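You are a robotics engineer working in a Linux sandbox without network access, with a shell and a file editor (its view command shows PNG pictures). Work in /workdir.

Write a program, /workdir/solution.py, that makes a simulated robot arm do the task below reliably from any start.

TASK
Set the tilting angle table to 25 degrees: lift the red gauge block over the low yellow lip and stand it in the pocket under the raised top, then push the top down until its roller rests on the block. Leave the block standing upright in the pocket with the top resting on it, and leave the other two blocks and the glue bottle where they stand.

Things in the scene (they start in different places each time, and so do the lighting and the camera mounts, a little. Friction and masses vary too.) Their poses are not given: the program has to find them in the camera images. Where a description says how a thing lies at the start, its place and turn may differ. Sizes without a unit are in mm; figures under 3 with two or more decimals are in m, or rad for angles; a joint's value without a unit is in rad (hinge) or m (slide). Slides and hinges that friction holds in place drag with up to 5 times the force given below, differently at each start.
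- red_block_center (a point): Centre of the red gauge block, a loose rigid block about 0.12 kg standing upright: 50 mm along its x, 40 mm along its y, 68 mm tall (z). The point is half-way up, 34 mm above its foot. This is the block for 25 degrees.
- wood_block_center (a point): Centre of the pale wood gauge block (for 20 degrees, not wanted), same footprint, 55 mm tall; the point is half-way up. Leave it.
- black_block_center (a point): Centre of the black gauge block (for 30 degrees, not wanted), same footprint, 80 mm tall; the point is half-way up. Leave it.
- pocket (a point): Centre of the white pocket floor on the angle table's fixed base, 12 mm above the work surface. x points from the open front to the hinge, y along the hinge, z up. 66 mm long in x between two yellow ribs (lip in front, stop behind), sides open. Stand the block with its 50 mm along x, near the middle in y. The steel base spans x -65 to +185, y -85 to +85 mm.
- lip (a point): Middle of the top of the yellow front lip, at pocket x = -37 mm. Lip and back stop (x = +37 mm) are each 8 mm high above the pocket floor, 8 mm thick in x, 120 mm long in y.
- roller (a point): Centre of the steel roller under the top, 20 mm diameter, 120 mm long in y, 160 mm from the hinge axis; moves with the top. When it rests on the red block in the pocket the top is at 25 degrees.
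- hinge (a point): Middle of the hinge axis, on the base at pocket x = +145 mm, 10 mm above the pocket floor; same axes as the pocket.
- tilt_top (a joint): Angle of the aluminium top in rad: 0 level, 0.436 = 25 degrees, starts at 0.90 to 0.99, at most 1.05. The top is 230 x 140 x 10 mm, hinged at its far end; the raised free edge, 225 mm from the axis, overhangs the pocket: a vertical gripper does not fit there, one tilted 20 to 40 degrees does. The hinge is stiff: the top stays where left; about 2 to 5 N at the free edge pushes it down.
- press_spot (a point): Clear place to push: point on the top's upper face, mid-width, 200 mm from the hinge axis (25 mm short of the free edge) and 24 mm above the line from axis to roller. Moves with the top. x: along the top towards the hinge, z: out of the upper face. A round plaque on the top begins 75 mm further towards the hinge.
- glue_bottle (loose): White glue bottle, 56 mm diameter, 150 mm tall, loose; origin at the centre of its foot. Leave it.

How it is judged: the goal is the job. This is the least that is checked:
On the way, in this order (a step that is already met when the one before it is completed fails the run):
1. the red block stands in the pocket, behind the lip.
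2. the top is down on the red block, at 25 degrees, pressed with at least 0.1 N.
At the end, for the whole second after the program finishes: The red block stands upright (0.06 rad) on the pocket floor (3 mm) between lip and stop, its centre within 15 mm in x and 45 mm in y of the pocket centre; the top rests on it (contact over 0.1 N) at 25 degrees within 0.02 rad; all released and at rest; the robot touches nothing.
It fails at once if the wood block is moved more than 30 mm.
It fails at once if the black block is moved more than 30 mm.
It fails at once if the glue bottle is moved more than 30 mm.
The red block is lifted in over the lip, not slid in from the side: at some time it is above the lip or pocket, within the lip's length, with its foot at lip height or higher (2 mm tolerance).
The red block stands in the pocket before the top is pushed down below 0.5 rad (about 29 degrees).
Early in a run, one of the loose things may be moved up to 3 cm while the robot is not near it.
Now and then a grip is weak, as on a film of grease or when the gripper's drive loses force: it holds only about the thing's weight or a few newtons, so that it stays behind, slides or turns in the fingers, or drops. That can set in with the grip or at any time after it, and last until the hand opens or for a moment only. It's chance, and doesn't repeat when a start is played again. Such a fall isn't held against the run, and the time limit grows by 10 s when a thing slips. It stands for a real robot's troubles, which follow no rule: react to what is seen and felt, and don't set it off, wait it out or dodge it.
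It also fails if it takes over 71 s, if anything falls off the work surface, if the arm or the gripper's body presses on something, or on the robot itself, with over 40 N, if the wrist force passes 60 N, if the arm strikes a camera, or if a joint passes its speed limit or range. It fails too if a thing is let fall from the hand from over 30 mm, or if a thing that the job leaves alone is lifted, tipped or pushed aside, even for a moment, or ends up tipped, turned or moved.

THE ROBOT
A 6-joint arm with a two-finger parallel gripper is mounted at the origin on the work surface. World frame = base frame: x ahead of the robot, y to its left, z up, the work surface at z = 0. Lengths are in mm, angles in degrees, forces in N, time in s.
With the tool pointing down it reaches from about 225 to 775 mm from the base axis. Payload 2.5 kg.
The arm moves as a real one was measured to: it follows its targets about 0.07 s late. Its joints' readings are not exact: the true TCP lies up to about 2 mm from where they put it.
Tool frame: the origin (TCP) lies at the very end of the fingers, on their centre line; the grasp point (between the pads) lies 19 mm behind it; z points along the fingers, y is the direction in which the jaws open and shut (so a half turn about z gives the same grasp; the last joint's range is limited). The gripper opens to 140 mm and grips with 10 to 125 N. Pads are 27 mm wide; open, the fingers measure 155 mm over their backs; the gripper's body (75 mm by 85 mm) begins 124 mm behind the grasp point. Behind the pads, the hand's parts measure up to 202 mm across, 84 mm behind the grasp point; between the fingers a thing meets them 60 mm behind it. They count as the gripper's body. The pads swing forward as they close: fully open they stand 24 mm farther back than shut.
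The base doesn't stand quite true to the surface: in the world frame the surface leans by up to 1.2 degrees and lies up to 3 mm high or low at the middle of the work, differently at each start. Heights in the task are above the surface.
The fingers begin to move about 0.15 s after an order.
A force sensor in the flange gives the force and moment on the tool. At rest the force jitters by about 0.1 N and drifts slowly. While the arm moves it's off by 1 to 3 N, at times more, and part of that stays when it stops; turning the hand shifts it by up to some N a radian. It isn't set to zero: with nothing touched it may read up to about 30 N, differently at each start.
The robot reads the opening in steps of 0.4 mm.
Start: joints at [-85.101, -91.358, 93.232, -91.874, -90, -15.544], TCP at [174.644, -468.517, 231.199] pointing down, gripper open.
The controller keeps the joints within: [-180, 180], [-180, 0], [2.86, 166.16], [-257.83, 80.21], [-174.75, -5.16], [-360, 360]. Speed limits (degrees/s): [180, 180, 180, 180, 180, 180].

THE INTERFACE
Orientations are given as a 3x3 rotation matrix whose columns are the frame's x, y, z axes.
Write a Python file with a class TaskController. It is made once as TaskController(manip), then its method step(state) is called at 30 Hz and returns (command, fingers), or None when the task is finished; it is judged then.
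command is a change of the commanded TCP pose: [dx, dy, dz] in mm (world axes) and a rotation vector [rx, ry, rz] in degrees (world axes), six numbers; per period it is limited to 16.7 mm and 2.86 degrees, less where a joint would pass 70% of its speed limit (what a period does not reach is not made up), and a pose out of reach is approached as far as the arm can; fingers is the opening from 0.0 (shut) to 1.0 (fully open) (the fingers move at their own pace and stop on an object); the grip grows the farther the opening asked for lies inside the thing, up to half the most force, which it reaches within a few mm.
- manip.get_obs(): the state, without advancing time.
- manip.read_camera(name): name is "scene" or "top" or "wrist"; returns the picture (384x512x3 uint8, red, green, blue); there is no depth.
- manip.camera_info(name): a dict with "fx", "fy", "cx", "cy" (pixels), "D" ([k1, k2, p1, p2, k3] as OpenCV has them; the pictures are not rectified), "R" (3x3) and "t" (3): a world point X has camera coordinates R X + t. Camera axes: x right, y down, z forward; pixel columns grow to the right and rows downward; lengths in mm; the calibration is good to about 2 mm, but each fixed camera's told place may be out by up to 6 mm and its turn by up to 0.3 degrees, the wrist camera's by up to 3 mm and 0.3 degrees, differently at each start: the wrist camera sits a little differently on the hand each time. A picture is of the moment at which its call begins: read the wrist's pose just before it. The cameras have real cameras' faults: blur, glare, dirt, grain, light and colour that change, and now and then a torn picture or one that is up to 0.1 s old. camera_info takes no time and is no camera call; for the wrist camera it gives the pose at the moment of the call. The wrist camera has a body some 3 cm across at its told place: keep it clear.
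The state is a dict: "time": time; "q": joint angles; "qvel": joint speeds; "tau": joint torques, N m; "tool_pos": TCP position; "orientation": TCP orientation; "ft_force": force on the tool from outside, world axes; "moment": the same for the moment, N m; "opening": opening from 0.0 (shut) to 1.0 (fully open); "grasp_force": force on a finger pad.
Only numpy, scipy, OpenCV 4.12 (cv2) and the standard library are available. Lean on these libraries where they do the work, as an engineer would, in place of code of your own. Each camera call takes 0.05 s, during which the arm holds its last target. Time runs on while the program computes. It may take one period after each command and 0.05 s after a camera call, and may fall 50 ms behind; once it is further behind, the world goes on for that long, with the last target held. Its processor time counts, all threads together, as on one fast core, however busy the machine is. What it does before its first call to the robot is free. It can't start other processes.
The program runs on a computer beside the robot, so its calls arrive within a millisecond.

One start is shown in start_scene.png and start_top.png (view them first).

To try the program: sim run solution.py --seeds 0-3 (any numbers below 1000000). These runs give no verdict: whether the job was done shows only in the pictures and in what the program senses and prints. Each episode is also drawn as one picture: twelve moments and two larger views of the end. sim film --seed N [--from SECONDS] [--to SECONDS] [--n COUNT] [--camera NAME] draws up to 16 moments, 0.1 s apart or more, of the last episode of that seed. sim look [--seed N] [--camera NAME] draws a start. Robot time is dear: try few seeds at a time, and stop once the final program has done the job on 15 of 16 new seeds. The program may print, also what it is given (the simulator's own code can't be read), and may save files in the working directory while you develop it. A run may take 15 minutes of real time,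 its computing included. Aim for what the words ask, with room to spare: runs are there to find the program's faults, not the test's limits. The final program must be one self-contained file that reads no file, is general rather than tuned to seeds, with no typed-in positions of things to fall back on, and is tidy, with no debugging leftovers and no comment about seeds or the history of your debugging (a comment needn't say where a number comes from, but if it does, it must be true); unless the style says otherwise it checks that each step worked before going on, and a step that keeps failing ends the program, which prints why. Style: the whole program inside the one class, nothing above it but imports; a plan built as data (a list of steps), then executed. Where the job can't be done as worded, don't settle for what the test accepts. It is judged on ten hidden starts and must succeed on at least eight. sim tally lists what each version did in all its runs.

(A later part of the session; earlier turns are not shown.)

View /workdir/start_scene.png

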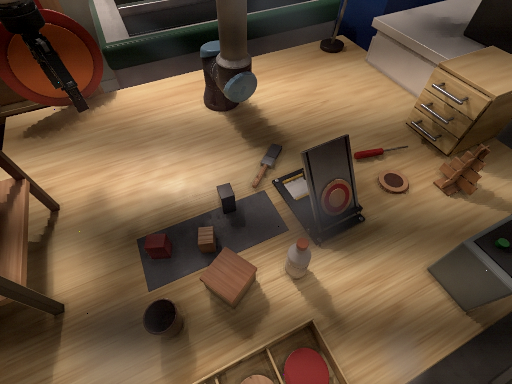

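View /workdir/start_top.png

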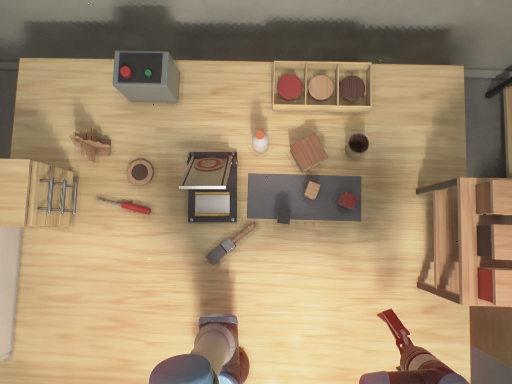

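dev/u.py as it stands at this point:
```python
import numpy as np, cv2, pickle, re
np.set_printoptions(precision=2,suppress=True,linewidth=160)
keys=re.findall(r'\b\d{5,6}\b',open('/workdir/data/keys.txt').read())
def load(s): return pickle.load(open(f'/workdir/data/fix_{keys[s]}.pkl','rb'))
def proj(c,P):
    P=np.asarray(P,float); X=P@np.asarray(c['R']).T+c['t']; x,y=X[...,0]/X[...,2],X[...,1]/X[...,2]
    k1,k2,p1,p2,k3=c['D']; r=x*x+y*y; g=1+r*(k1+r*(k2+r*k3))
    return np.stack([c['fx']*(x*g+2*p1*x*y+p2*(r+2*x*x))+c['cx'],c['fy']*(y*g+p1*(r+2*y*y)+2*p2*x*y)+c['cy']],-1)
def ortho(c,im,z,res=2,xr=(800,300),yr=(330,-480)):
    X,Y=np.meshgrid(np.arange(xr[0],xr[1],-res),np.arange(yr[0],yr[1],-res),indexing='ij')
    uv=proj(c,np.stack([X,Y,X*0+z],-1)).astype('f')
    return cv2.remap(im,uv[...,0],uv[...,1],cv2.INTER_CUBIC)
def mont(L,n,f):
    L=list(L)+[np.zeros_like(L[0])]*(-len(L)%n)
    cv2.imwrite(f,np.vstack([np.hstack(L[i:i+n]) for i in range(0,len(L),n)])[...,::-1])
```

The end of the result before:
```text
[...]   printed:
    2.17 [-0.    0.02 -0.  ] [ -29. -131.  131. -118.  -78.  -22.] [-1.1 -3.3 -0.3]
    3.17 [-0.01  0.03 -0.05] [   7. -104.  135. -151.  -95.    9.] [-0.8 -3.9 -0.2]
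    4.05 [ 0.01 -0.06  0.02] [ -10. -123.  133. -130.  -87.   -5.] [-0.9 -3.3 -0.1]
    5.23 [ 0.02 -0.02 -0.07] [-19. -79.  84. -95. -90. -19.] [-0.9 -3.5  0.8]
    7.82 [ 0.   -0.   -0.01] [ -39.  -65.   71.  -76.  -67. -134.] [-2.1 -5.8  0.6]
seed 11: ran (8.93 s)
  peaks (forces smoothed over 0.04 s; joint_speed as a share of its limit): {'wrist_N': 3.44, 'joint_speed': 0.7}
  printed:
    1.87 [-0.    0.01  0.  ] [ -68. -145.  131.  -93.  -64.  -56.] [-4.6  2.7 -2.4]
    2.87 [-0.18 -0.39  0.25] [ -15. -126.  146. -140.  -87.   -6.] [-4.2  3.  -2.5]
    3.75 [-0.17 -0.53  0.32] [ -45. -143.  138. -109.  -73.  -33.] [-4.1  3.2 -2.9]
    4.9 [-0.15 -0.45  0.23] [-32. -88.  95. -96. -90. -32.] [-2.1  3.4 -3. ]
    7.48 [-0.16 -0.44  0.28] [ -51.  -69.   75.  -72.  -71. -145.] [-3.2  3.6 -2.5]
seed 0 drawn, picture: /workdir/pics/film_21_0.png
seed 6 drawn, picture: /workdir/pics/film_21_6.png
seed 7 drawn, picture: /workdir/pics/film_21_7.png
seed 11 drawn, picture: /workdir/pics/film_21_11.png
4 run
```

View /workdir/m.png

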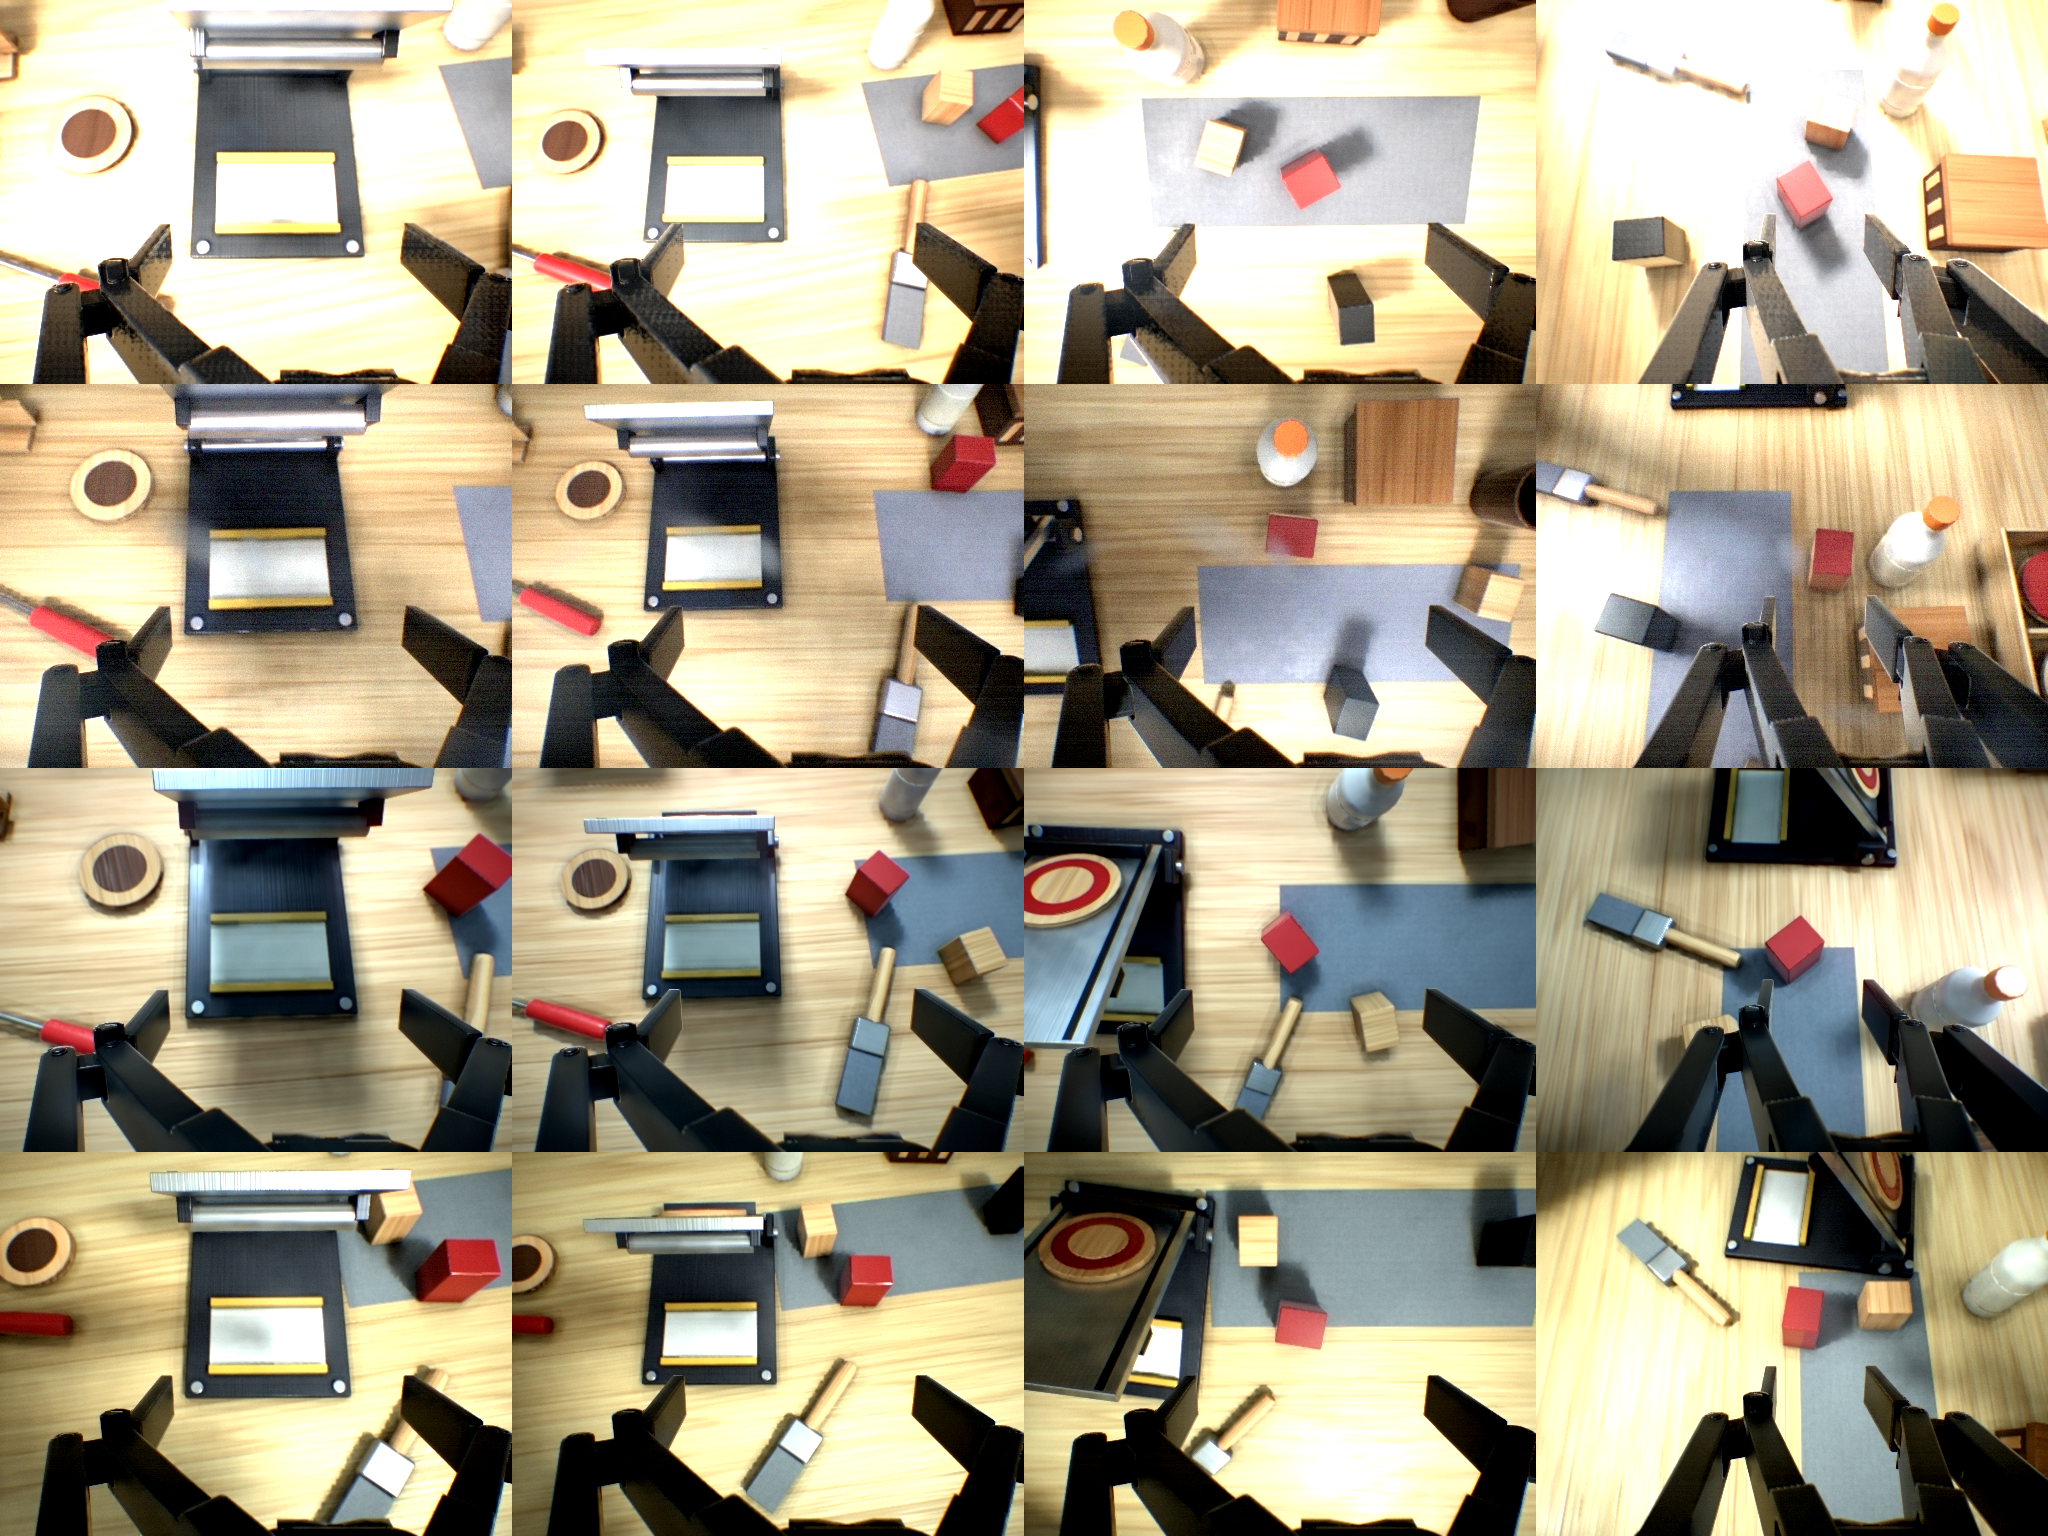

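```bash
cd /workdir; cat > solution.py <<'E'
import itertools

import cv2
import numpy as np
from scipy.optimize import least_squares
from scipy.spatial.transform import Rotation


class TaskController:
    """Sets the angle table to 25 degrees with the red gauge block.

    Lengths are in mm and angles in degrees, except the top's angle (rad).
    A pose is [x, y, z, heading, tilt]: the jaws stay level, and the fingers
    point `tilt` away from straight down, towards `heading`.
    """

    RATE = 30.0
    TRIES = 4

    BLOCK = np.array([50.0, 40.0, 68.0])
    FLOOR = 12.0
    RIB = np.array([8.0, 120.0, 8.0])
    RIB_X = 37.0
    HINGE = np.array([145.0, 0.0, 10.0])
    PRESS_SPOT = (200.0, 24.0)
    TOP_GOAL = np.radians(25.0)
    TOP_MAX = 1.05

    STROKE = 140.0
    PAD_DEPTH = 19.0
    PAD_WIDTH = 27.0
    TILT = 25.0
    GRIP_ABOVE_CENTRE = 16.0
    JAW_GAP = 18.0
    TRAVEL_Z = 260.0
    CARRY_LIFT = 100.0

    def __init__(self, manip):
        self.manip = manip
        self.state = None
        self.pose = None
        self.fingers = 1.0
        self.pocket = None
        self.bottle = None
        self.guess = None
        self.block = None
        self.plan = [
            # name, action, step to go back to when it fails
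            ("survey", self.survey, "survey"),
            ("measure pocket", self.measure_pocket, "survey"),
            ("find block", self.find_block, "find block"),
            ("pick block", self.pick_block, "find block"),
            ("carry block", self.carry_block, "find block"),
            ("set block down", self.set_block_down, "find block"),
            ("check block", self.check_block, "find block"),
            ("press top", self.press_top, "press top"),
        ]
        self.commands = self.execute()

    def step(self, state):
        self.state = state
        command = next(self.commands, None)
        return None if command is None else (command, self.fingers)

    def execute(self):
        """Runs the plan. An action yields commands and returns None, or why it failed."""
        self.pose = self.measured_pose()
        names = [name for name, _, _ in self.plan]
        failures = dict.fromkeys(names, 0)
        index = 0
        while index < len(self.plan):
            name, action, fallback = self.plan[index]
            fault = yield from action()
            print(f"{self.state['time']:5.1f} s  {name}: {fault or 'ok'}")
            if fault is None:
                index += 1
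                continue
            failures[name] += 1
            if failures[name] >= self.TRIES:
                print(f"giving up: '{name}' keeps failing ({fault})")
                return
            index = names.index(fallback)
        print("done: the top rests on the red block")

    # ------------------------------------------------------------------ steps

    def survey(self):
        """Finds table, red block and bottle roughly with the fixed cameras."""
        yield from self.wait(0.03)
        views = [self.photograph(name) for name in ("top", "scene")]
        self.pocket = self.spot_pocket(views[0])
        self.guess = self.spot_block(views)
        self.bottle = self.spot_bottle(views)
        for name, thing in (("table", self.pocket), ("red block", self.guess), ("bottle", self.bottle)):
            if thing is None:
                yield from self.wait(0.5)
                return f"the {name} is not in the pictures"

    def measure_pocket(self):
        """Measures the pocket with the hand turned as it will be when placing,
        so that the wrist camera's mounting error cancels."""
        near = self.aim(self.pocket[:3], self.pocket[3], self.TILT, 110.0)
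        far = self.aim(self.pocket[:3], self.pocket[3], self.TILT, 110.0)
        far[:3] = self.from_pocket([-50.0, -70.0, self.TRAVEL_Z - 20.0])
        yield from self.move(far)
        views = [self.photograph("wrist")]
        yield from self.move(near)
        views.append(self.photograph("wrist"))
        pocket = self.fit_pocket(views)
        yield from self.move(far, settle=False)
        if pocket is None:
            return "the yellow ribs do not fit the pictures"
        self.pocket = pocket

    def find_block(self):
        """Looks down on the red block, and on the bottle if it is near."""
        self.fingers = 1.0
        bearing = np.degrees(np.arctan2(self.guess[1], self.guess[0]))
        yield from self.travel(self.aim([*self.guess[:2], 34.0], bearing, 15.0, 230.0))
        view = self.photograph("wrist")
        self.block = self.detect_block(view, self.guess)
        if self.block is None:
            return "the red block is not under the wrist camera"
        self.guess = self.block["centre"]
        bottle = self.spot_bottle([view], near=self.bottle)
        if bottle is not None:
            self.bottle = bottle

    def pick_block(self):
        """Grips the block across its 40 mm with the tilt needed under the top."""
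        heading, tilt, room = self.choose_grasp()
        self.log("grasp", heading, tilt, room)
        if room < 2.0:
            return "there is no room for the hand beside the block"
        width = self.BLOCK[1]
        self.fingers = (width + self.JAW_GAP) / self.STROKE
        yield from self.move(self.aim(self.block["centre"], heading, tilt, 150.0))
        block = self.refit_block([self.photograph("wrist")], self.block)
        if block is None:
            return "the block is not where it was"
        self.block = block
        heading += self.wrap(block["yaw"] - heading, 180.0)
        grasp = self.grasp_pose(block["centre"], heading, tilt)
        yield from self.move(self.raised(grasp, 100.0), settle=False)
        if (yield from self.move(grasp, speed=130.0, stop=self.force_guard(8.0))):
            yield from self.move(self.raised(self.pose, 100.0))
            return "the fingers met something on the way down"
        yield from self.set_jaws(0.0)
        self.held = self.to_tool(block["centre"], self.pose), tilt
        self.log("grip", self.state["opening"] * 140, self.state["grasp_force"])
        self.photograph("wrist")
        yield from self.move(self.raised(self.pose, 15.0), speed=60.0)
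        self.photograph("wrist")
        if not self.holding(width):
            yield from self.let_go(width)
            return "the block is not in the hand"

    def carry_block(self):
        """Takes the block over its neighbours to just in front of the lip."""
        width = self.BLOCK[1]
        lifted = self.raised(self.pose, self.CARRY_LIFT - 15.0)
        front = self.placing_pose([-70.0, 0.0, self.CARRY_LIFT - self.FLOOR])
        route = self.choose_route(lifted, front)
        for poses, speed in (([lifted], 150.0), (route, 250.0), ([self.placing_pose([-20.0, 0.0, 25.0])], 150.0)):
            if (yield from self.move(*poses, speed=speed, settle=False, stop=lambda: not self.holding(width))):
                self.guess = self.pose[:3].copy()
                return "the block fell out of the hand"
        yield from self.settle()
        self.photograph("wrist")

    def set_block_down(self):
        """Lowers the block between lip and stop until it meets the floor."""
        yield from self.move(self.placing_pose([0.0, 0.0, 16.0]), speed=80.0)
        touched = self.force_guard(4.0)
        yield from self.move(self.placing_pose([0.0, 0.0, 5.0]), speed=40.0, settle=False, stop=touched)
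        hit = yield from self.creep(lambda z: self.placing_pose([0.0, 0.0, z]), 5.0, -6.0, 7.0, touched)
        self.log("floor", hit, self.state["ft_force"])
        self.guess = self.from_pocket([0.0, 0.0, self.BLOCK[2] / 2])
        yield from self.let_go(self.BLOCK[1])

    def check_block(self):
        """Makes sure that the block stands squarely on the pocket floor."""
        yield from self.settle()
        start = dict(centre=self.guess, yaw=self.pocket[3], size=self.BLOCK)
        block = self.refit_block([self.photograph("wrist")], start)
        if block is None:
            return "the block does not stand in the pocket"
        x, y, z = self.to_pocket(block["centre"])
        self.log("placed", x, y, z, block["yaw"] - self.pocket[3])
        if abs(x) > 9.0 or abs(y) > 30.0:
            return "the block is off the middle of the pocket"

    def press_top(self):
        """Pushes the top along its arc with the shut fingers until the block stops it."""
        radius = self.PRESS_SPOT[0]
        self.fingers = 0.0
        start = self.TOP_MAX + 0.01
        yield from self.travel(self.pressing_pose(start))
        zero = np.array(self.state["ft_force"])

        def push():
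            return np.linalg.norm(self.state["ft_force"] - zero)

        slow = self.TOP_GOAL + 0.035
        arc = [self.pressing_pose(a) for a in np.linspace(start, slow, 16)[1:]]
        jammed = yield from self.move(*arc, speed=70.0, settle=False, stop=lambda: push() > 45.0)
        self.log("drag", push())
        angle = None
        if not jammed:
            trace = []

            def stopped():
                trace.append(push())
                return trace[-1] > 48.0 or (len(trace) > 6 and trace[-1] > np.median(trace) + 10.0)

            angle = yield from self.creep(self.pressing_pose, slow, self.TOP_GOAL - 0.04, 4.0 / radius, stopped)
            for _ in range(8):
                yield from self.wait(0.03)
                trace.append(push())
            self.log("press", angle, np.round(trace, 1).tolist())
        yield from self.move(self.raised(self.pose, 6.0), speed=15.0, settle=False)
        yield from self.move(self.raised(self.pose, 80.0))
        if jammed:
            return "the top jammed on the way down"
        if angle is None or abs(angle - self.TOP_GOAL) > 0.03:
            return "the top did not stop at 25 degrees"

    def log(self, *a):
        print("      ", *[np.round(x, 3) if isinstance(x, (float, np.ndarray)) else x for x in a])

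    # ----------------------------------------------------------------- motion

    def wait(self, seconds):
        for _ in range(max(1, round(seconds * self.RATE))):
            yield np.zeros(6)

    def command(self, pose):
        """The command that takes the commanded pose to `pose`."""
        turn = Rotation.from_matrix(self.tool_axes(pose) @ self.tool_axes(self.pose).T)
        shift = pose[:3] - self.pose[:3]
        self.pose = np.array(pose)
        return np.r_[shift, turn.as_rotvec(degrees=True)]

    def move(self, *poses, speed=420.0, settle=True, stop=None):
        """Moves smoothly through the poses. Returns True if `stop` cut it short."""
        path = np.array([self.pose, *poses])
        legs = np.diff(path, axis=0)
        seconds = np.maximum(np.linalg.norm(legs[:, :3], axis=1) / speed,
                             np.linalg.norm(legs[:, 3:], axis=1) / 75.0)
        marks = np.r_[0.0, np.cumsum(seconds + 1e-9)]
        periods = int(max(marks[-1] * np.pi / 2, 0.35) * self.RATE) + 1
        phase = 0.0
        while phase < 1.0:
            if stop is not None and stop():
                return True
            joint_speed = np.abs(self.state["qvel"]).max()
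            phase = min(1.0, phase + np.clip((125.0 - joint_speed) / 45.0, 0.3, 1.0) / periods)
            at = marks[-1] * (1.0 - np.cos(np.pi * phase)) / 2
            yield self.command(np.array([np.interp(at, marks, column) for column in path.T]))
        if settle:
            yield from self.settle()
        return stop is not None and stop()

    def settle(self):
        """Lets the arm come to rest, and makes up for motion the controller clipped."""
        yield from self.wait(0.27)
        goal, actual = self.pose, self.measured_pose()
        actual[3] = goal[3] + self.wrap(actual[3] - goal[3], 360.0)
        if np.abs(actual - goal).max() > 1.5:
            self.log("resync", actual - goal)
            self.pose = actual
            yield from self.move(goal, settle=False)
            yield from self.wait(0.27)

    def creep(self, pose_at, start, end, rate, stop):
        """Follows pose_at(s) at a steady rate. Returns the s at which `stop` fired, or None."""
        for s in np.linspace(start, end, int(abs(end - start) / rate * self.RATE) + 1):
            if stop():
                return s
            yield self.command(pose_at(s))

    def travel(self, goal):
        """Takes the empty hand to `goal` over the top of everything."""
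        ends = [self.raised(p, max(0.0, self.TRAVEL_Z - p[2])) for p in (self.pose, goal)]
        yield from self.move(ends[0], settle=False) if ends[0][2] > self.pose[2] + 25.0 else ()
        yield from self.move(ends[1], goal)

    def set_jaws(self, width):
        """Sends the fingers to a width and waits until they stop."""
        self.fingers = width / self.STROKE
        yield from self.wait(0.3)
        for _ in range(15):
            before = self.state["opening"]
            yield from self.wait(0.1)
            if abs(self.state["opening"] - before) < 0.004:
                break

    def let_go(self, width):
        """Opens the jaws and backs out along the fingers."""
        yield from self.set_jaws(width + self.JAW_GAP)
        back = self.pose.copy()
        back[:3] -= 110.0 * self.tool_axes(back)[:, 2]
        yield from self.move(back, speed=250.0, settle=False)

    def holding(self, width):
        return abs(self.state["opening"] * self.STROKE - width) < 5.0

    def force_guard(self, limit):
        """A test for whether the wrist force has changed by `limit` from now."""
        zero = np.array(self.state["ft_force"])
        return lambda: np.linalg.norm(self.state["ft_force"] - zero) > limit

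    # --------------------------------------------------------------- geometry

    @staticmethod
    def wrap(angle, period):
        return (angle + period / 2) % period - period / 2

    @staticmethod
    def about_z(angle):
        c, s = np.cos(np.radians(angle)), np.sin(np.radians(angle))
        return np.array([[c, -s, 0.0], [s, c, 0.0], [0.0, 0.0, 1.0]])

    def tool_axes(self, pose):
        c, s = np.cos(np.radians(pose[4])), np.sin(np.radians(pose[4]))
        return self.about_z(pose[3]) @ np.array([[c, 0.0, s], [0.0, -1.0, 0.0], [s, 0.0, -c]])

    def measured_pose(self):
        axes = np.asarray(self.state["orientation"])
        angles = np.arctan2(axes[0, 1], -axes[1, 1]), np.arctan2(axes[2, 0], -axes[2, 2])
        return np.r_[self.state["tool_pos"], np.degrees(angles)]

    def to_tool(self, point, pose):
        return (point - pose[:3]) @ self.tool_axes(pose)

    def from_pocket(self, points):
        return np.asarray(points) @ self.about_z(self.pocket[3]).T + self.pocket[:3]

    def to_pocket(self, points):
        return (points - self.pocket[:3]) @ self.about_z(self.pocket[3])

    @staticmethod
    def raised(pose, height):
        return pose + np.array([0.0, 0.0, height, 0.0, 0.0])

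    def aim(self, point, heading, tilt, distance):
        """The pose whose fingers point at `point` from `distance` away."""
        pose = np.r_[point, heading, tilt]
        pose[:3] -= distance * self.tool_axes(pose)[:, 2]
        return pose

    def grasp_pose(self, centre, heading, tilt):
        return self.aim(centre + [0.0, 0.0, self.GRIP_ABOVE_CENTRE], heading, tilt, -self.PAD_DEPTH)

    def placing_pose(self, foot):
        """The pose that holds the block upright with its foot at a point of the pocket frame."""
        centre, tilt = self.held
        pose = np.r_[self.from_pocket(np.add(foot, [0.0, 0.0, self.BLOCK[2] / 2])), self.pocket[3], tilt]
        pose[:3] -= self.tool_axes(pose) @ (centre * [1.0, 0.0, 1.0])
        return pose

    def on_top(self, angle, along, above):
        """Pocket coordinates of a point of the top, given from the hinge."""
        c, s = np.cos(angle), np.sin(angle)
        return self.HINGE + [-along * c + above * s, 0.0, along * s + above * c]

    def pressing_pose(self, angle):
        """The pose with the near edge of the fingertips on the press spot."""
        pose = np.r_[self.from_pocket(self.on_top(angle, *self.PRESS_SPOT)), self.pocket[3], 10.0]
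        pose[:3] += self.PAD_WIDTH / 2 * self.tool_axes(pose)[:, 0]
        return pose

    # --------------------------------------------------------------- planning

    def hand_points(self, opening):
        """Points that outline the hand, in the tool frame."""
        knuckle = max(opening / 2 + 31.0, 65.0)
        boxes = [((0, 0, -32), (13.5, opening / 2 + 8.0, 32)),    # pads
                 ((0, 0, -126), (19, knuckle, 64)),               # finger links
                 ((0, 0, -243), (43, 43, 100)),                   # body and wrist
                 ((75, -23, -224), (22, 22, 22))]                 # camera
        return np.vstack([
            np.array(list(itertools.product(*(np.linspace(-h, h, int(h / 10) + 2) for h in half)))) + centre
            for centre, half in boxes])

    def clearance(self, points):
        """Least distance from the points to the bottle and to the space the raised top covers."""
        radial = np.linalg.norm(points[:, :2] - self.bottle[:2], axis=1)
        gaps = [self.outside(np.c_[radial - radius, points[:, 2] - height])
                for radius, height in ((28.0, 120.0), (18.0, 150.0))]
        local = self.to_pocket(points)
        edge = self.on_top(0.90, 225.0, 14.0)[0]
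        behind = (local - self.HINGE) @ [np.sin(0.99), 0.0, np.cos(0.99)] - 30.0
        gaps.append(self.outside(np.c_[edge - local[:, 0], np.abs(local[:, 1]) - 75.0, local[:, 2] - 215.0, behind]))
        return np.min(gaps)

    @staticmethod
    def outside(excess):
        """Signed distance from a convex body, given how far points are past each of its faces."""
        return np.linalg.norm(np.maximum(excess, 0.0), axis=1) + np.minimum(excess.max(axis=1), 0.0)

    def reachable(self, pose):
        """Whether the wrist stays clear of the base axis and short of full stretch."""
        wrist = pose[:3] - 344.0 * self.tool_axes(pose)[:, 2]
        radius = np.hypot(*wrist[:2])
        return radius > 180.0 and np.hypot(radius - 100.0, wrist[2] - 163.0) < 805.0

    def choose_grasp(self):
        """Heading and tilt of the grasp with the most room, and that room."""
        hand = self.hand_points(self.BLOCK[1] + self.JAW_GAP)
        options = []
        for turn, tilt in itertools.product((0.0, 180.0), (self.TILT, self.TILT + 10.0)):
            heading = self.wrap(self.block["yaw"] + turn, 360.0)
            grasp = self.grasp_pose(self.block["centre"], heading, tilt)
            poses = [self.raised(grasp, h) for h in (0.0, 50.0, 100.0)]
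            poses.append(self.aim(self.block["centre"], heading, tilt, 150.0))
            room = min(self.clearance(hand @ self.tool_axes(p).T + p[:3]) for p in poses)
            if not all(map(self.reachable, poses)):
                room = -np.inf
            merit = min(room, 30.0) - 0.05 * abs(heading - self.pocket[3]) - 0.4 * tilt
            options.append((merit, heading, tilt, room))
        return max(options)[1:]

    def choose_route(self, start, goal):
        """A level curve to `goal`: straight if there is room, else bent towards the robot."""
        centre, tilt = self.held
        block = self.corners(self.BLOCK) @ self.tool_axes([0, 0, 0, 0, tilt]) + centre
        points = np.vstack([self.hand_points(self.BLOCK[1]), block])
        corner = start.copy()
        corner[:2] = self.from_pocket([self.to_pocket(goal[:3])[0] - 30.0, self.to_pocket(start[:3])[1], 0.0])[:2]
        s = np.linspace(0.0, 1.0, 13)[1:, None]
        options = []
        for bend, turned in ((0.0, 0.5), (1.0, 0.5), (1.0, 1.0), (1.0, 0.0)):
            middle = (start + goal) / 2
            middle[:2] += bend * (corner[:2] - middle[:2])
            middle[3] = start[3] + turned * (goal[3] - start[3])
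            route = (1 - s) ** 2 * start + 2 * s * (1 - s) * middle + s ** 2 * goal
            room = min(self.clearance(points @ self.tool_axes(p).T + p[:3]) for p in route)
            options.append((min(room, 35.0), route))
        self.log("route", [round(o[0]) for o in options])
        return max(options, key=lambda option: option[0])[1]

    # ----------------------------------------------------------------- vision

    def photograph(self, name):
        """Calibration and picture. The median of three frames removes a torn one."""
        camera = self.manip.camera_info(name)
        a, b, c = (self.manip.read_camera(name) for _ in range(3))
        return camera, np.maximum(np.minimum(a, b), np.minimum(np.maximum(a, b), c))

    @staticmethod
    def project(camera, points):
        local = points @ np.asarray(camera["R"]).T + camera["t"]
        x, y = local[..., 0] / local[..., 2], local[..., 1] / local[..., 2]
        k1, k2, p1, p2, k3 = camera["D"]
        r2 = np.minimum(x * x + y * y, 1.5)
        gain = 1 + r2 * (k1 + r2 * (k2 + r2 * k3))
        u = x * gain + 2 * p1 * x * y + p2 * (r2 + 2 * x * x)
        v = y * gain + 2 * p2 * x * y + p1 * (r2 + 2 * y * y)
        return np.stack([camera["fx"] * u + camera["cx"], camera["fy"] * v + camera["cy"]], axis=-1)

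    @staticmethod
    def tint(image, colour):
        """How strongly each pixel shows a colour, largely regardless of the light."""
        r, g, b = cv2.split(cv2.GaussianBlur(image.astype(np.float32), (0, 0), 0.7))
        total = r + g + b + 30.0
        if colour == "bright":
            return np.log(total)
        if colour == "red":
            return (r - 2 * g + b) / total
        if colour == "orange":
            return np.minimum(r - g, 2 * (g - b)) / total
        return (np.minimum(r, g) - b) / total

    @staticmethod
    def sample(picture, pixels):
        return cv2.remap(picture, pixels.astype(np.float32), None, cv2.INTER_LINEAR, borderMode=cv2.BORDER_REPLICATE)

    @staticmethod
    def grid(centre, half, cell, height):
        """Points of a level grid."""
        x, y = np.meshgrid(*(c + np.arange(-h, h, cell) for c, h in zip(centre, half)), indexing="ij")
        return np.dstack([x, y, np.full_like(x, height)])

    def bench_grid(self, height):
        """A 3 mm grid over the part of the bench that the arm can work on."""
        return self.grid((520.0, 0.0), (330.0, 560.0), 3.0, height)

    def plan_view(self, view, colour, grid):
        return self.sample(self.tint(view[1], colour), self.project(view[0], grid))

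    @staticmethod
    def ring(inner, outer, cell):
        n = int(outer / cell)
        radius = np.hypot(*np.mgrid[-n:n + 1, -n:n + 1]) * cell
        return ((radius >= inner) & (radius < outer)).astype(np.uint8)

    def spot_pocket(self, view):
        """Matches a light floor with yellow ribs on a dark base. Returns [x, y, z, yaw] or None."""
        grid = self.bench_grid(self.FLOOR + 4.0)
        pictures = [self.plan_view(view, colour, grid) for colour in ("bright", "yellow")]
        patch = self.grid((1.5, 1.5), (91.5, 91.5), 3.0, 0.0)
        best = (0.6, None)
        for yaw in range(-42, 43, 6):
            x, y, _ = np.moveaxis(patch @ self.about_z(yaw), -1, 0)
            base = ((x > -63) & (x < 50) & (np.abs(y) < 82)).astype(np.float32)
            floor = (np.abs(x) < self.RIB_X + 4) & (np.abs(y) < self.RIB[1] / 2)
            score = 0.0
            for picture, shape in zip(pictures, (floor, floor & (np.abs(x) > self.RIB_X - 4))):
                shape = cv2.GaussianBlur(shape.astype(np.float32), (0, 0), 1.0)
                shape = (shape - np.average(shape, weights=base)) * base
                spread = cv2.filter2D(picture ** 2, -1, base) - cv2.filter2D(picture, -1, base) ** 2 / base.sum()
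                score += cv2.filter2D(picture, -1, shape / np.linalg.norm(shape)) / np.sqrt(np.abs(spread) + 0.01) / 2
            if score.max() > best[0]:
                best = (score.max(), np.r_[grid.reshape(-1, 3)[score.argmax(), :2], self.FLOOR, yaw])
        return best[1]

    def spot_block(self, views):
        """Finds a block-sized red patch that both fixed cameras see in one place."""
        grid = self.bench_grid(42.0)
        scores = []
        for view, outer in zip(views, (55.0, 70.0)):
            red = cv2.GaussianBlur(self.plan_view(view, "red", grid), (0, 0), 1.2)
            scores.append(cv2.erode(red, self.ring(0.0, 12.0, 3.0)) - cv2.dilate(red, self.ring(outer, outer + 5.0, 3.0)))
        score = (np.min(scores, axis=0) + np.mean(scores, axis=0)) / 2
        score[np.hypot(grid[..., 0], grid[..., 1]) > 830.0] = 0.0
        return grid.reshape(-1, 3)[score.argmax()] if score.max() > 0.05 else None

    def spot_bottle(self, views, near=None):
        """Finds the bottle by its orange cap, anywhere or close to an earlier sighting."""
        height = 144.0
        cell = 3.0 if near is None else 1.5
        grid = self.bench_grid(height) if near is None else self.grid(near[:2], (70.0, 70.0), cell, height)
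        cap, around = self.ring(0.0, 14.0, cell), self.ring(22.0, 34.0, cell)
        kernel = -around / around.sum()
        margin = (len(around) - len(cap)) // 2
        kernel += np.pad(cap / cap.sum(), margin)
        scores = []
        for view in views:
            pixels = self.project(view[0], grid)
            seen = np.all((pixels > 12) & (pixels < np.array(view[1].shape[1::-1]) - 12), axis=-1)
            scores.append(cv2.filter2D(self.plan_view(view, "orange", grid), -1, kernel) * seen)
        score = (np.min(scores, axis=0) + np.mean(scores, axis=0)) / 2
        self.log("bottle", grid.reshape(-1, 3)[score.argmax()], float(score.max()))
        return grid.reshape(-1, 3)[score.argmax()] if score.max() > (0.04 if near is None else 0.08) else None

    @staticmethod
    def corners(size):
        return np.array(list(itertools.product((-0.5, 0.5), repeat=3))) * size

    def block_corners(self, block):
        return self.corners(block["size"]) @ self.about_z(block["yaw"]).T + block["centre"]

    def fit_outlines(self, views, colour, model, start, spread, reaches):
        """Fits the outlines of boxes to where a colour ends in the pictures.

        model(params) gives each box's corners; `spread` is how far the parameters
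        may be from `start`. Returns them and the share of the outline that matched.
        """
        pictures = [np.clip(self.tint(image, colour), -0.05, 0.35) for _, image in views]
        params = np.array(start, float)
        for reach in reaches:
            offsets = np.arange(-reach, reach + 0.25, 0.5)
            edges, total = [], 0
            for (camera, _), picture in zip(views, pictures):
                for index, box in enumerate(model(params)):
                    blend, points, normals = self.outline(self.project(camera, box))
                    profile = self.sample(picture, points[:, None] + offsets[:, None] * normals[:, None])
                    fall = profile[:, :-4] - profile[:, 4:]
                    best = (fall * (1 - 0.5 * (offsets[2:-2] / reach) ** 2)).argmax(axis=1)
                    good = fall[np.arange(len(best)), best] > 0.025
                    found = points + offsets[2:-2][best, None] * normals
                    edges.append((camera, index, blend[good], found[good], normals[good]))
                    total += len(points)

            def misfit(p):
                boxes = model(p)
                return np.concatenate([((blend @ self.project(camera, boxes[index]) - found) * normals).sum(axis=1)
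                                       for camera, index, blend, found, normals in edges])

            params = least_squares(lambda p: np.r_[misfit(p), 2.0 * (p - start) / spread], params,
                                   loss="soft_l1", f_scale=max(0.7, reach / 8), max_nfev=8).x
        return params, np.sum(np.abs(misfit(params)) < 1.5) / total

    @staticmethod
    def outline(pixels):
        """Points along the convex hull: their weights on `pixels`, places and outward normals."""
        hull = cv2.convexHull(pixels.astype(np.float32), returnPoints=False).ravel()
        unit = np.eye(len(pixels))
        blend, normals = [], []
        for i, j in zip(hull, np.roll(hull, -1)):
            side = pixels[j] - pixels[i]
            length = np.linalg.norm(side)
            for s in np.arange(2.0, length - 1.5, 2.5) / length:
                blend.append((1 - s) * unit[i] + s * unit[j])
                normals.append([side[1] / length, -side[0] / length])
        return np.array(blend), np.array(blend) @ pixels, np.array(normals)

    def fit_pocket(self, views):
        ribs = [self.corners(self.RIB) + [x, 0.0, self.RIB[2] / 2] for x in (-self.RIB_X, self.RIB_X)]

        def model(p):
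            return [rib @ self.about_z(p[3]).T + p[:3] for rib in ribs]

        pocket, matched = self.fit_outlines(views, "yellow", model, self.pocket,
                                            np.array([20.0, 20.0, 6.0, 10.0]), (24, 16, 8, 4, 4))
        self.log("pocket", self.pocket, pocket, matched)
        return pocket if matched > 0.6 else None

    def detect_block(self, view, near):
        """Searches around `near` for the block, standing or lying, at any yaw."""
        camera, image = view
        red = np.clip((self.tint(image, "red") - 0.10) / 0.04, -1.0, 1.0)
        u, v = self.project(camera, near).astype(int)
        window = np.zeros_like(red)
        cv2.circle(window, (int(u), int(v)), 90, 1.0, -1)
        candidates = []
        for size in (self.BLOCK, self.BLOCK[[2, 1, 0]], self.BLOCK[[2, 0, 1]]):
            block = dict(centre=np.r_[near[:2], size[2] / 2], size=size)
            if not candidates:
                pass
            best = (0.0, None)
            for yaw in range(0, 180, 15):
                block["yaw"] = float(yaw)
                hull = self.project(camera, self.block_corners(block)) - self.project(camera, block["centre"])
                shape = np.zeros((121, 121), np.float32)
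                cv2.fillConvexPoly(shape, cv2.convexHull(np.round(hull + 60).astype(np.int32)), 1.0)
                score = cv2.filter2D(red, -1, shape) * window
                if score.max() > best[0]:
                    pixel = np.unravel_index(score.argmax(), score.shape)[::-1]
                    best = (score.max(), dict(block, centre=self.backproject(camera, pixel, size[2] / 2)))
            if best[1] is not None:
                block = self.refit_block([view], best[1])
                if block is not None:
                    candidates.append(block)
        return max(candidates, key=lambda block: block["matched"], default=None)

    @staticmethod
    def backproject(camera, pixel, height):
        """The point at a given height that is seen at `pixel`."""
        matrix = np.array([[camera["fx"], 0, camera["cx"]], [0, camera["fy"], camera["cy"]], [0, 0, 1]])
        ray = np.r_[cv2.undistortPoints(np.array([[pixel]], float), matrix, np.asarray(camera["D"])).ravel(), 1.0]
        ray, eye = ray @ camera["R"], -np.asarray(camera["t"]) @ camera["R"]
        return eye + ray * (height - eye[2]) / ray[2]

    def refit_block(self, views, block):
        def model(p):
            return [self.block_corners(dict(block, centre=p[:3], yaw=p[3]))]

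        p, matched = self.fit_outlines(views, "red", model, np.r_[block["centre"], block["yaw"]],
                                       np.array([20.0, 20.0, 2.0, 20.0]), (14, 8, 4, 4))
        self.log("block", block["size"], p, matched)
        return dict(block, centre=p[:3], yaw=p[3], matched=matched) if matched > 0.55 else None
E
cat > dev/mk.py <<'E'
# builds dev/run.py = solution + recording hooks
src=open('/workdir/solution.py').read()
src+='''

import pickle
_Base=TaskController
class TaskController(_Base):
    def __init__(s,m):
        super().__init__(m); s._shots=[]; s._tr=[]
        s._k='%d'%abs(m.camera_info('top')['t'][0]*1000); print('key',s._k)
    def log(s,*a):
        print("      ", *[np.round(x, 3) if isinstance(x, (float, np.ndarray)) else x for x in a])
    def photograph(s,name,*a,**k):
        v=super().photograph(name,*a,**k); s._shots.append((s.state['time'],name,s.pose.copy(),v)); return v
    def step(s,st):
        r=super().step(st); s._tr.append(np.r_[st['time'],st['tool_pos'],st['ft_force'],st['opening']*140,st['grasp_force'],st['q'],st['moment']])
        if r is None or len(s._tr)%600==0: pickle.dump((s._shots,np.array(s._tr)),open(f'/workdir/data/r_{s._k}.pkl','wb'))
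        return r
'''
open('/workdir/dev/run.py','w').write(src)
E
cat > dev/t1.py <<'E'
import sys; sys.path.insert(0,'/workdir')
from u import *
import solution,time
T=solution.TaskController(None)
def draw(v,boxes,crop=None):
    im=cv2.resize(v[1],None,fx=3,fy=3,interpolation=cv2.INTER_CUBIC)
    for b in boxes:
        p=(T.project(v[0],b)+.5)*3-.5; cv2.polylines(im,[cv2.convexHull((p*8).astype('i4'))],True,(0,255,255),1,cv2.LINE_AA,3)
    c=(T.project(v[0],np.vstack(boxes).mean(0))*3).astype(int)
    return cv2.getRectSubPix(im,(420,330),tuple(map(float,c)))
if __name__=='__main__':
  L=[]
  for s in range(16):
    d=load(s); V=[(d[n][0],np.median(d[n][1],0).astype('u1')) for n in ('top','scene')]
    t=time.process_time(); T.pocket=T.spot_pocket(V[0]); g=T.spot_block(V); b=T.spot_bottle(V); print(s,T.pocket,g,b,time.process_time()-t)
    if s in (0,6,7,11):
        W=[(x[2],np.median(x[3],0).astype('u1')) for x in pickle.load(open(f'../data/w_{s}.pkl','rb'))]
        t=time.process_time(); T.pocket=T.fit_pocket(W[:2]); print(time.process_time()-t)
        L.append(draw(W[0],[T.from_pocket(T.corners(T.RIB)+[x,0,4]) for x in (-37,37)]))
        t=time.process_time();B=T.detect_block(W[2],g); print(time.process_time()-t); L.append(draw(W[2],[T.block_corners(B)])); T.spot_bottle([W[2]],b);T.spot_bottle([W[3]],b)
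        B=T.refit_block([W[3]],B); L.append(draw(W[3],[T.block_corners(B)]))
  mont(L,3,'../m.png')
E
cd dev; python3 t1.py
```

View /workdir/m.png

```text
       bottle [ 760. -257.  144.] 28.342
0 [529. 175.  12.  -6.] [ 574. -227.   42.] [ 760. -257.  144.] 0.4135967519999999
       pocket [529. 175.  12.  -6.] [517.69 175.08  29.8   -7.83] 0.812
0.035032340000000106
       block [50. 40. 68.] [ 566.8  -242.31   33.6   120.41] 1.0
       block [68. 40. 50.] [ 549.36 -250.14  -26.44  120.23] 0.731
       block [68. 50. 40.] [ 556.32 -244.87   -9.43  120.12] 0.603
0.23780137499999987
       bottle [ 690. -243.  144.] 36.638
       bottle [ 738. -327.  144.] 28.558
       block [50. 40. 68.] [ 575.03 -217.72  -33.19  120.59] 0.869
       bottle [ 787. -215.  144.] 21.041
1 [604. 130.  12.  18.] [ 634. -302.   42.] [ 787. -215.  144.] 0.39304421199999995
       bottle [ 772. -260.  144.] 29.474
2 [577. 211.  12.  -6.] [580. -44.  42.] [ 772. -260.  144.] 0.38465962499999984
       bottle [733. 445. 144.] 34.827
3 [568. 148.  12.   6.] [ 619. -323.   42.] [733. 445. 144.] 0.40035469200000007
       bottle [ 772. -278.  144.] 25.229
4 [610.  43.  12.  -6.] [ 571. -188.   42.] [ 772. -278.  144.] 0.39038742999999965
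       bottle [ 730. -257.  144.] 20.159
5 [562. 115.  12.   0.] [496. -77.  42.] [ 730. -257.  144.] 0.38782665800000027
       bottle [ 775. -272.  144.] 29.516
6 [553. 166.  12.   0.] [ 673. -167.   42.] [ 775. -272.  144.] 0.3805237089999993
       pocket [553. 166.  12.   0.] [549.25 168.47  27.12   1.45] 0.889
0.03082277599999994
       block [50. 40. 68.] [ 698.7  -160.45   25.41   83.51] 0.778
       block [68. 40. 50.] [ 697.63 -153.86   19.04   84.09] 0.729
       block [68. 50. 40.] [ 686.45 -166.09  -71.95   83.57] 1.0
0.22550603000000002
       bottle [ 778.5 -247.5  144. ] 36.605
       bottle [ 828. -222.  144.] 23.103
       block [68. 50. 40.] [ 711.17 -157.63  -71.86   75.3 ] 0.318
Traceback (most recent call last):
  File "/workdir/dev/t1.py", line 21, in <module>
    B=T.refit_block([W[3]],B); L.append(draw(W[3],[T.block_corners(B)]))
                                                   ~~~~~~~~~~~~~~~^^^
  File "/workdir/solution.py", line 552, in block_corners
    return self.corners(block["size"]) @ self.about_z(block["yaw"]).T + block["centre"]
                        ~~~~~^^^^^^^^
TypeError: 'NoneType' object is not subscriptable
```

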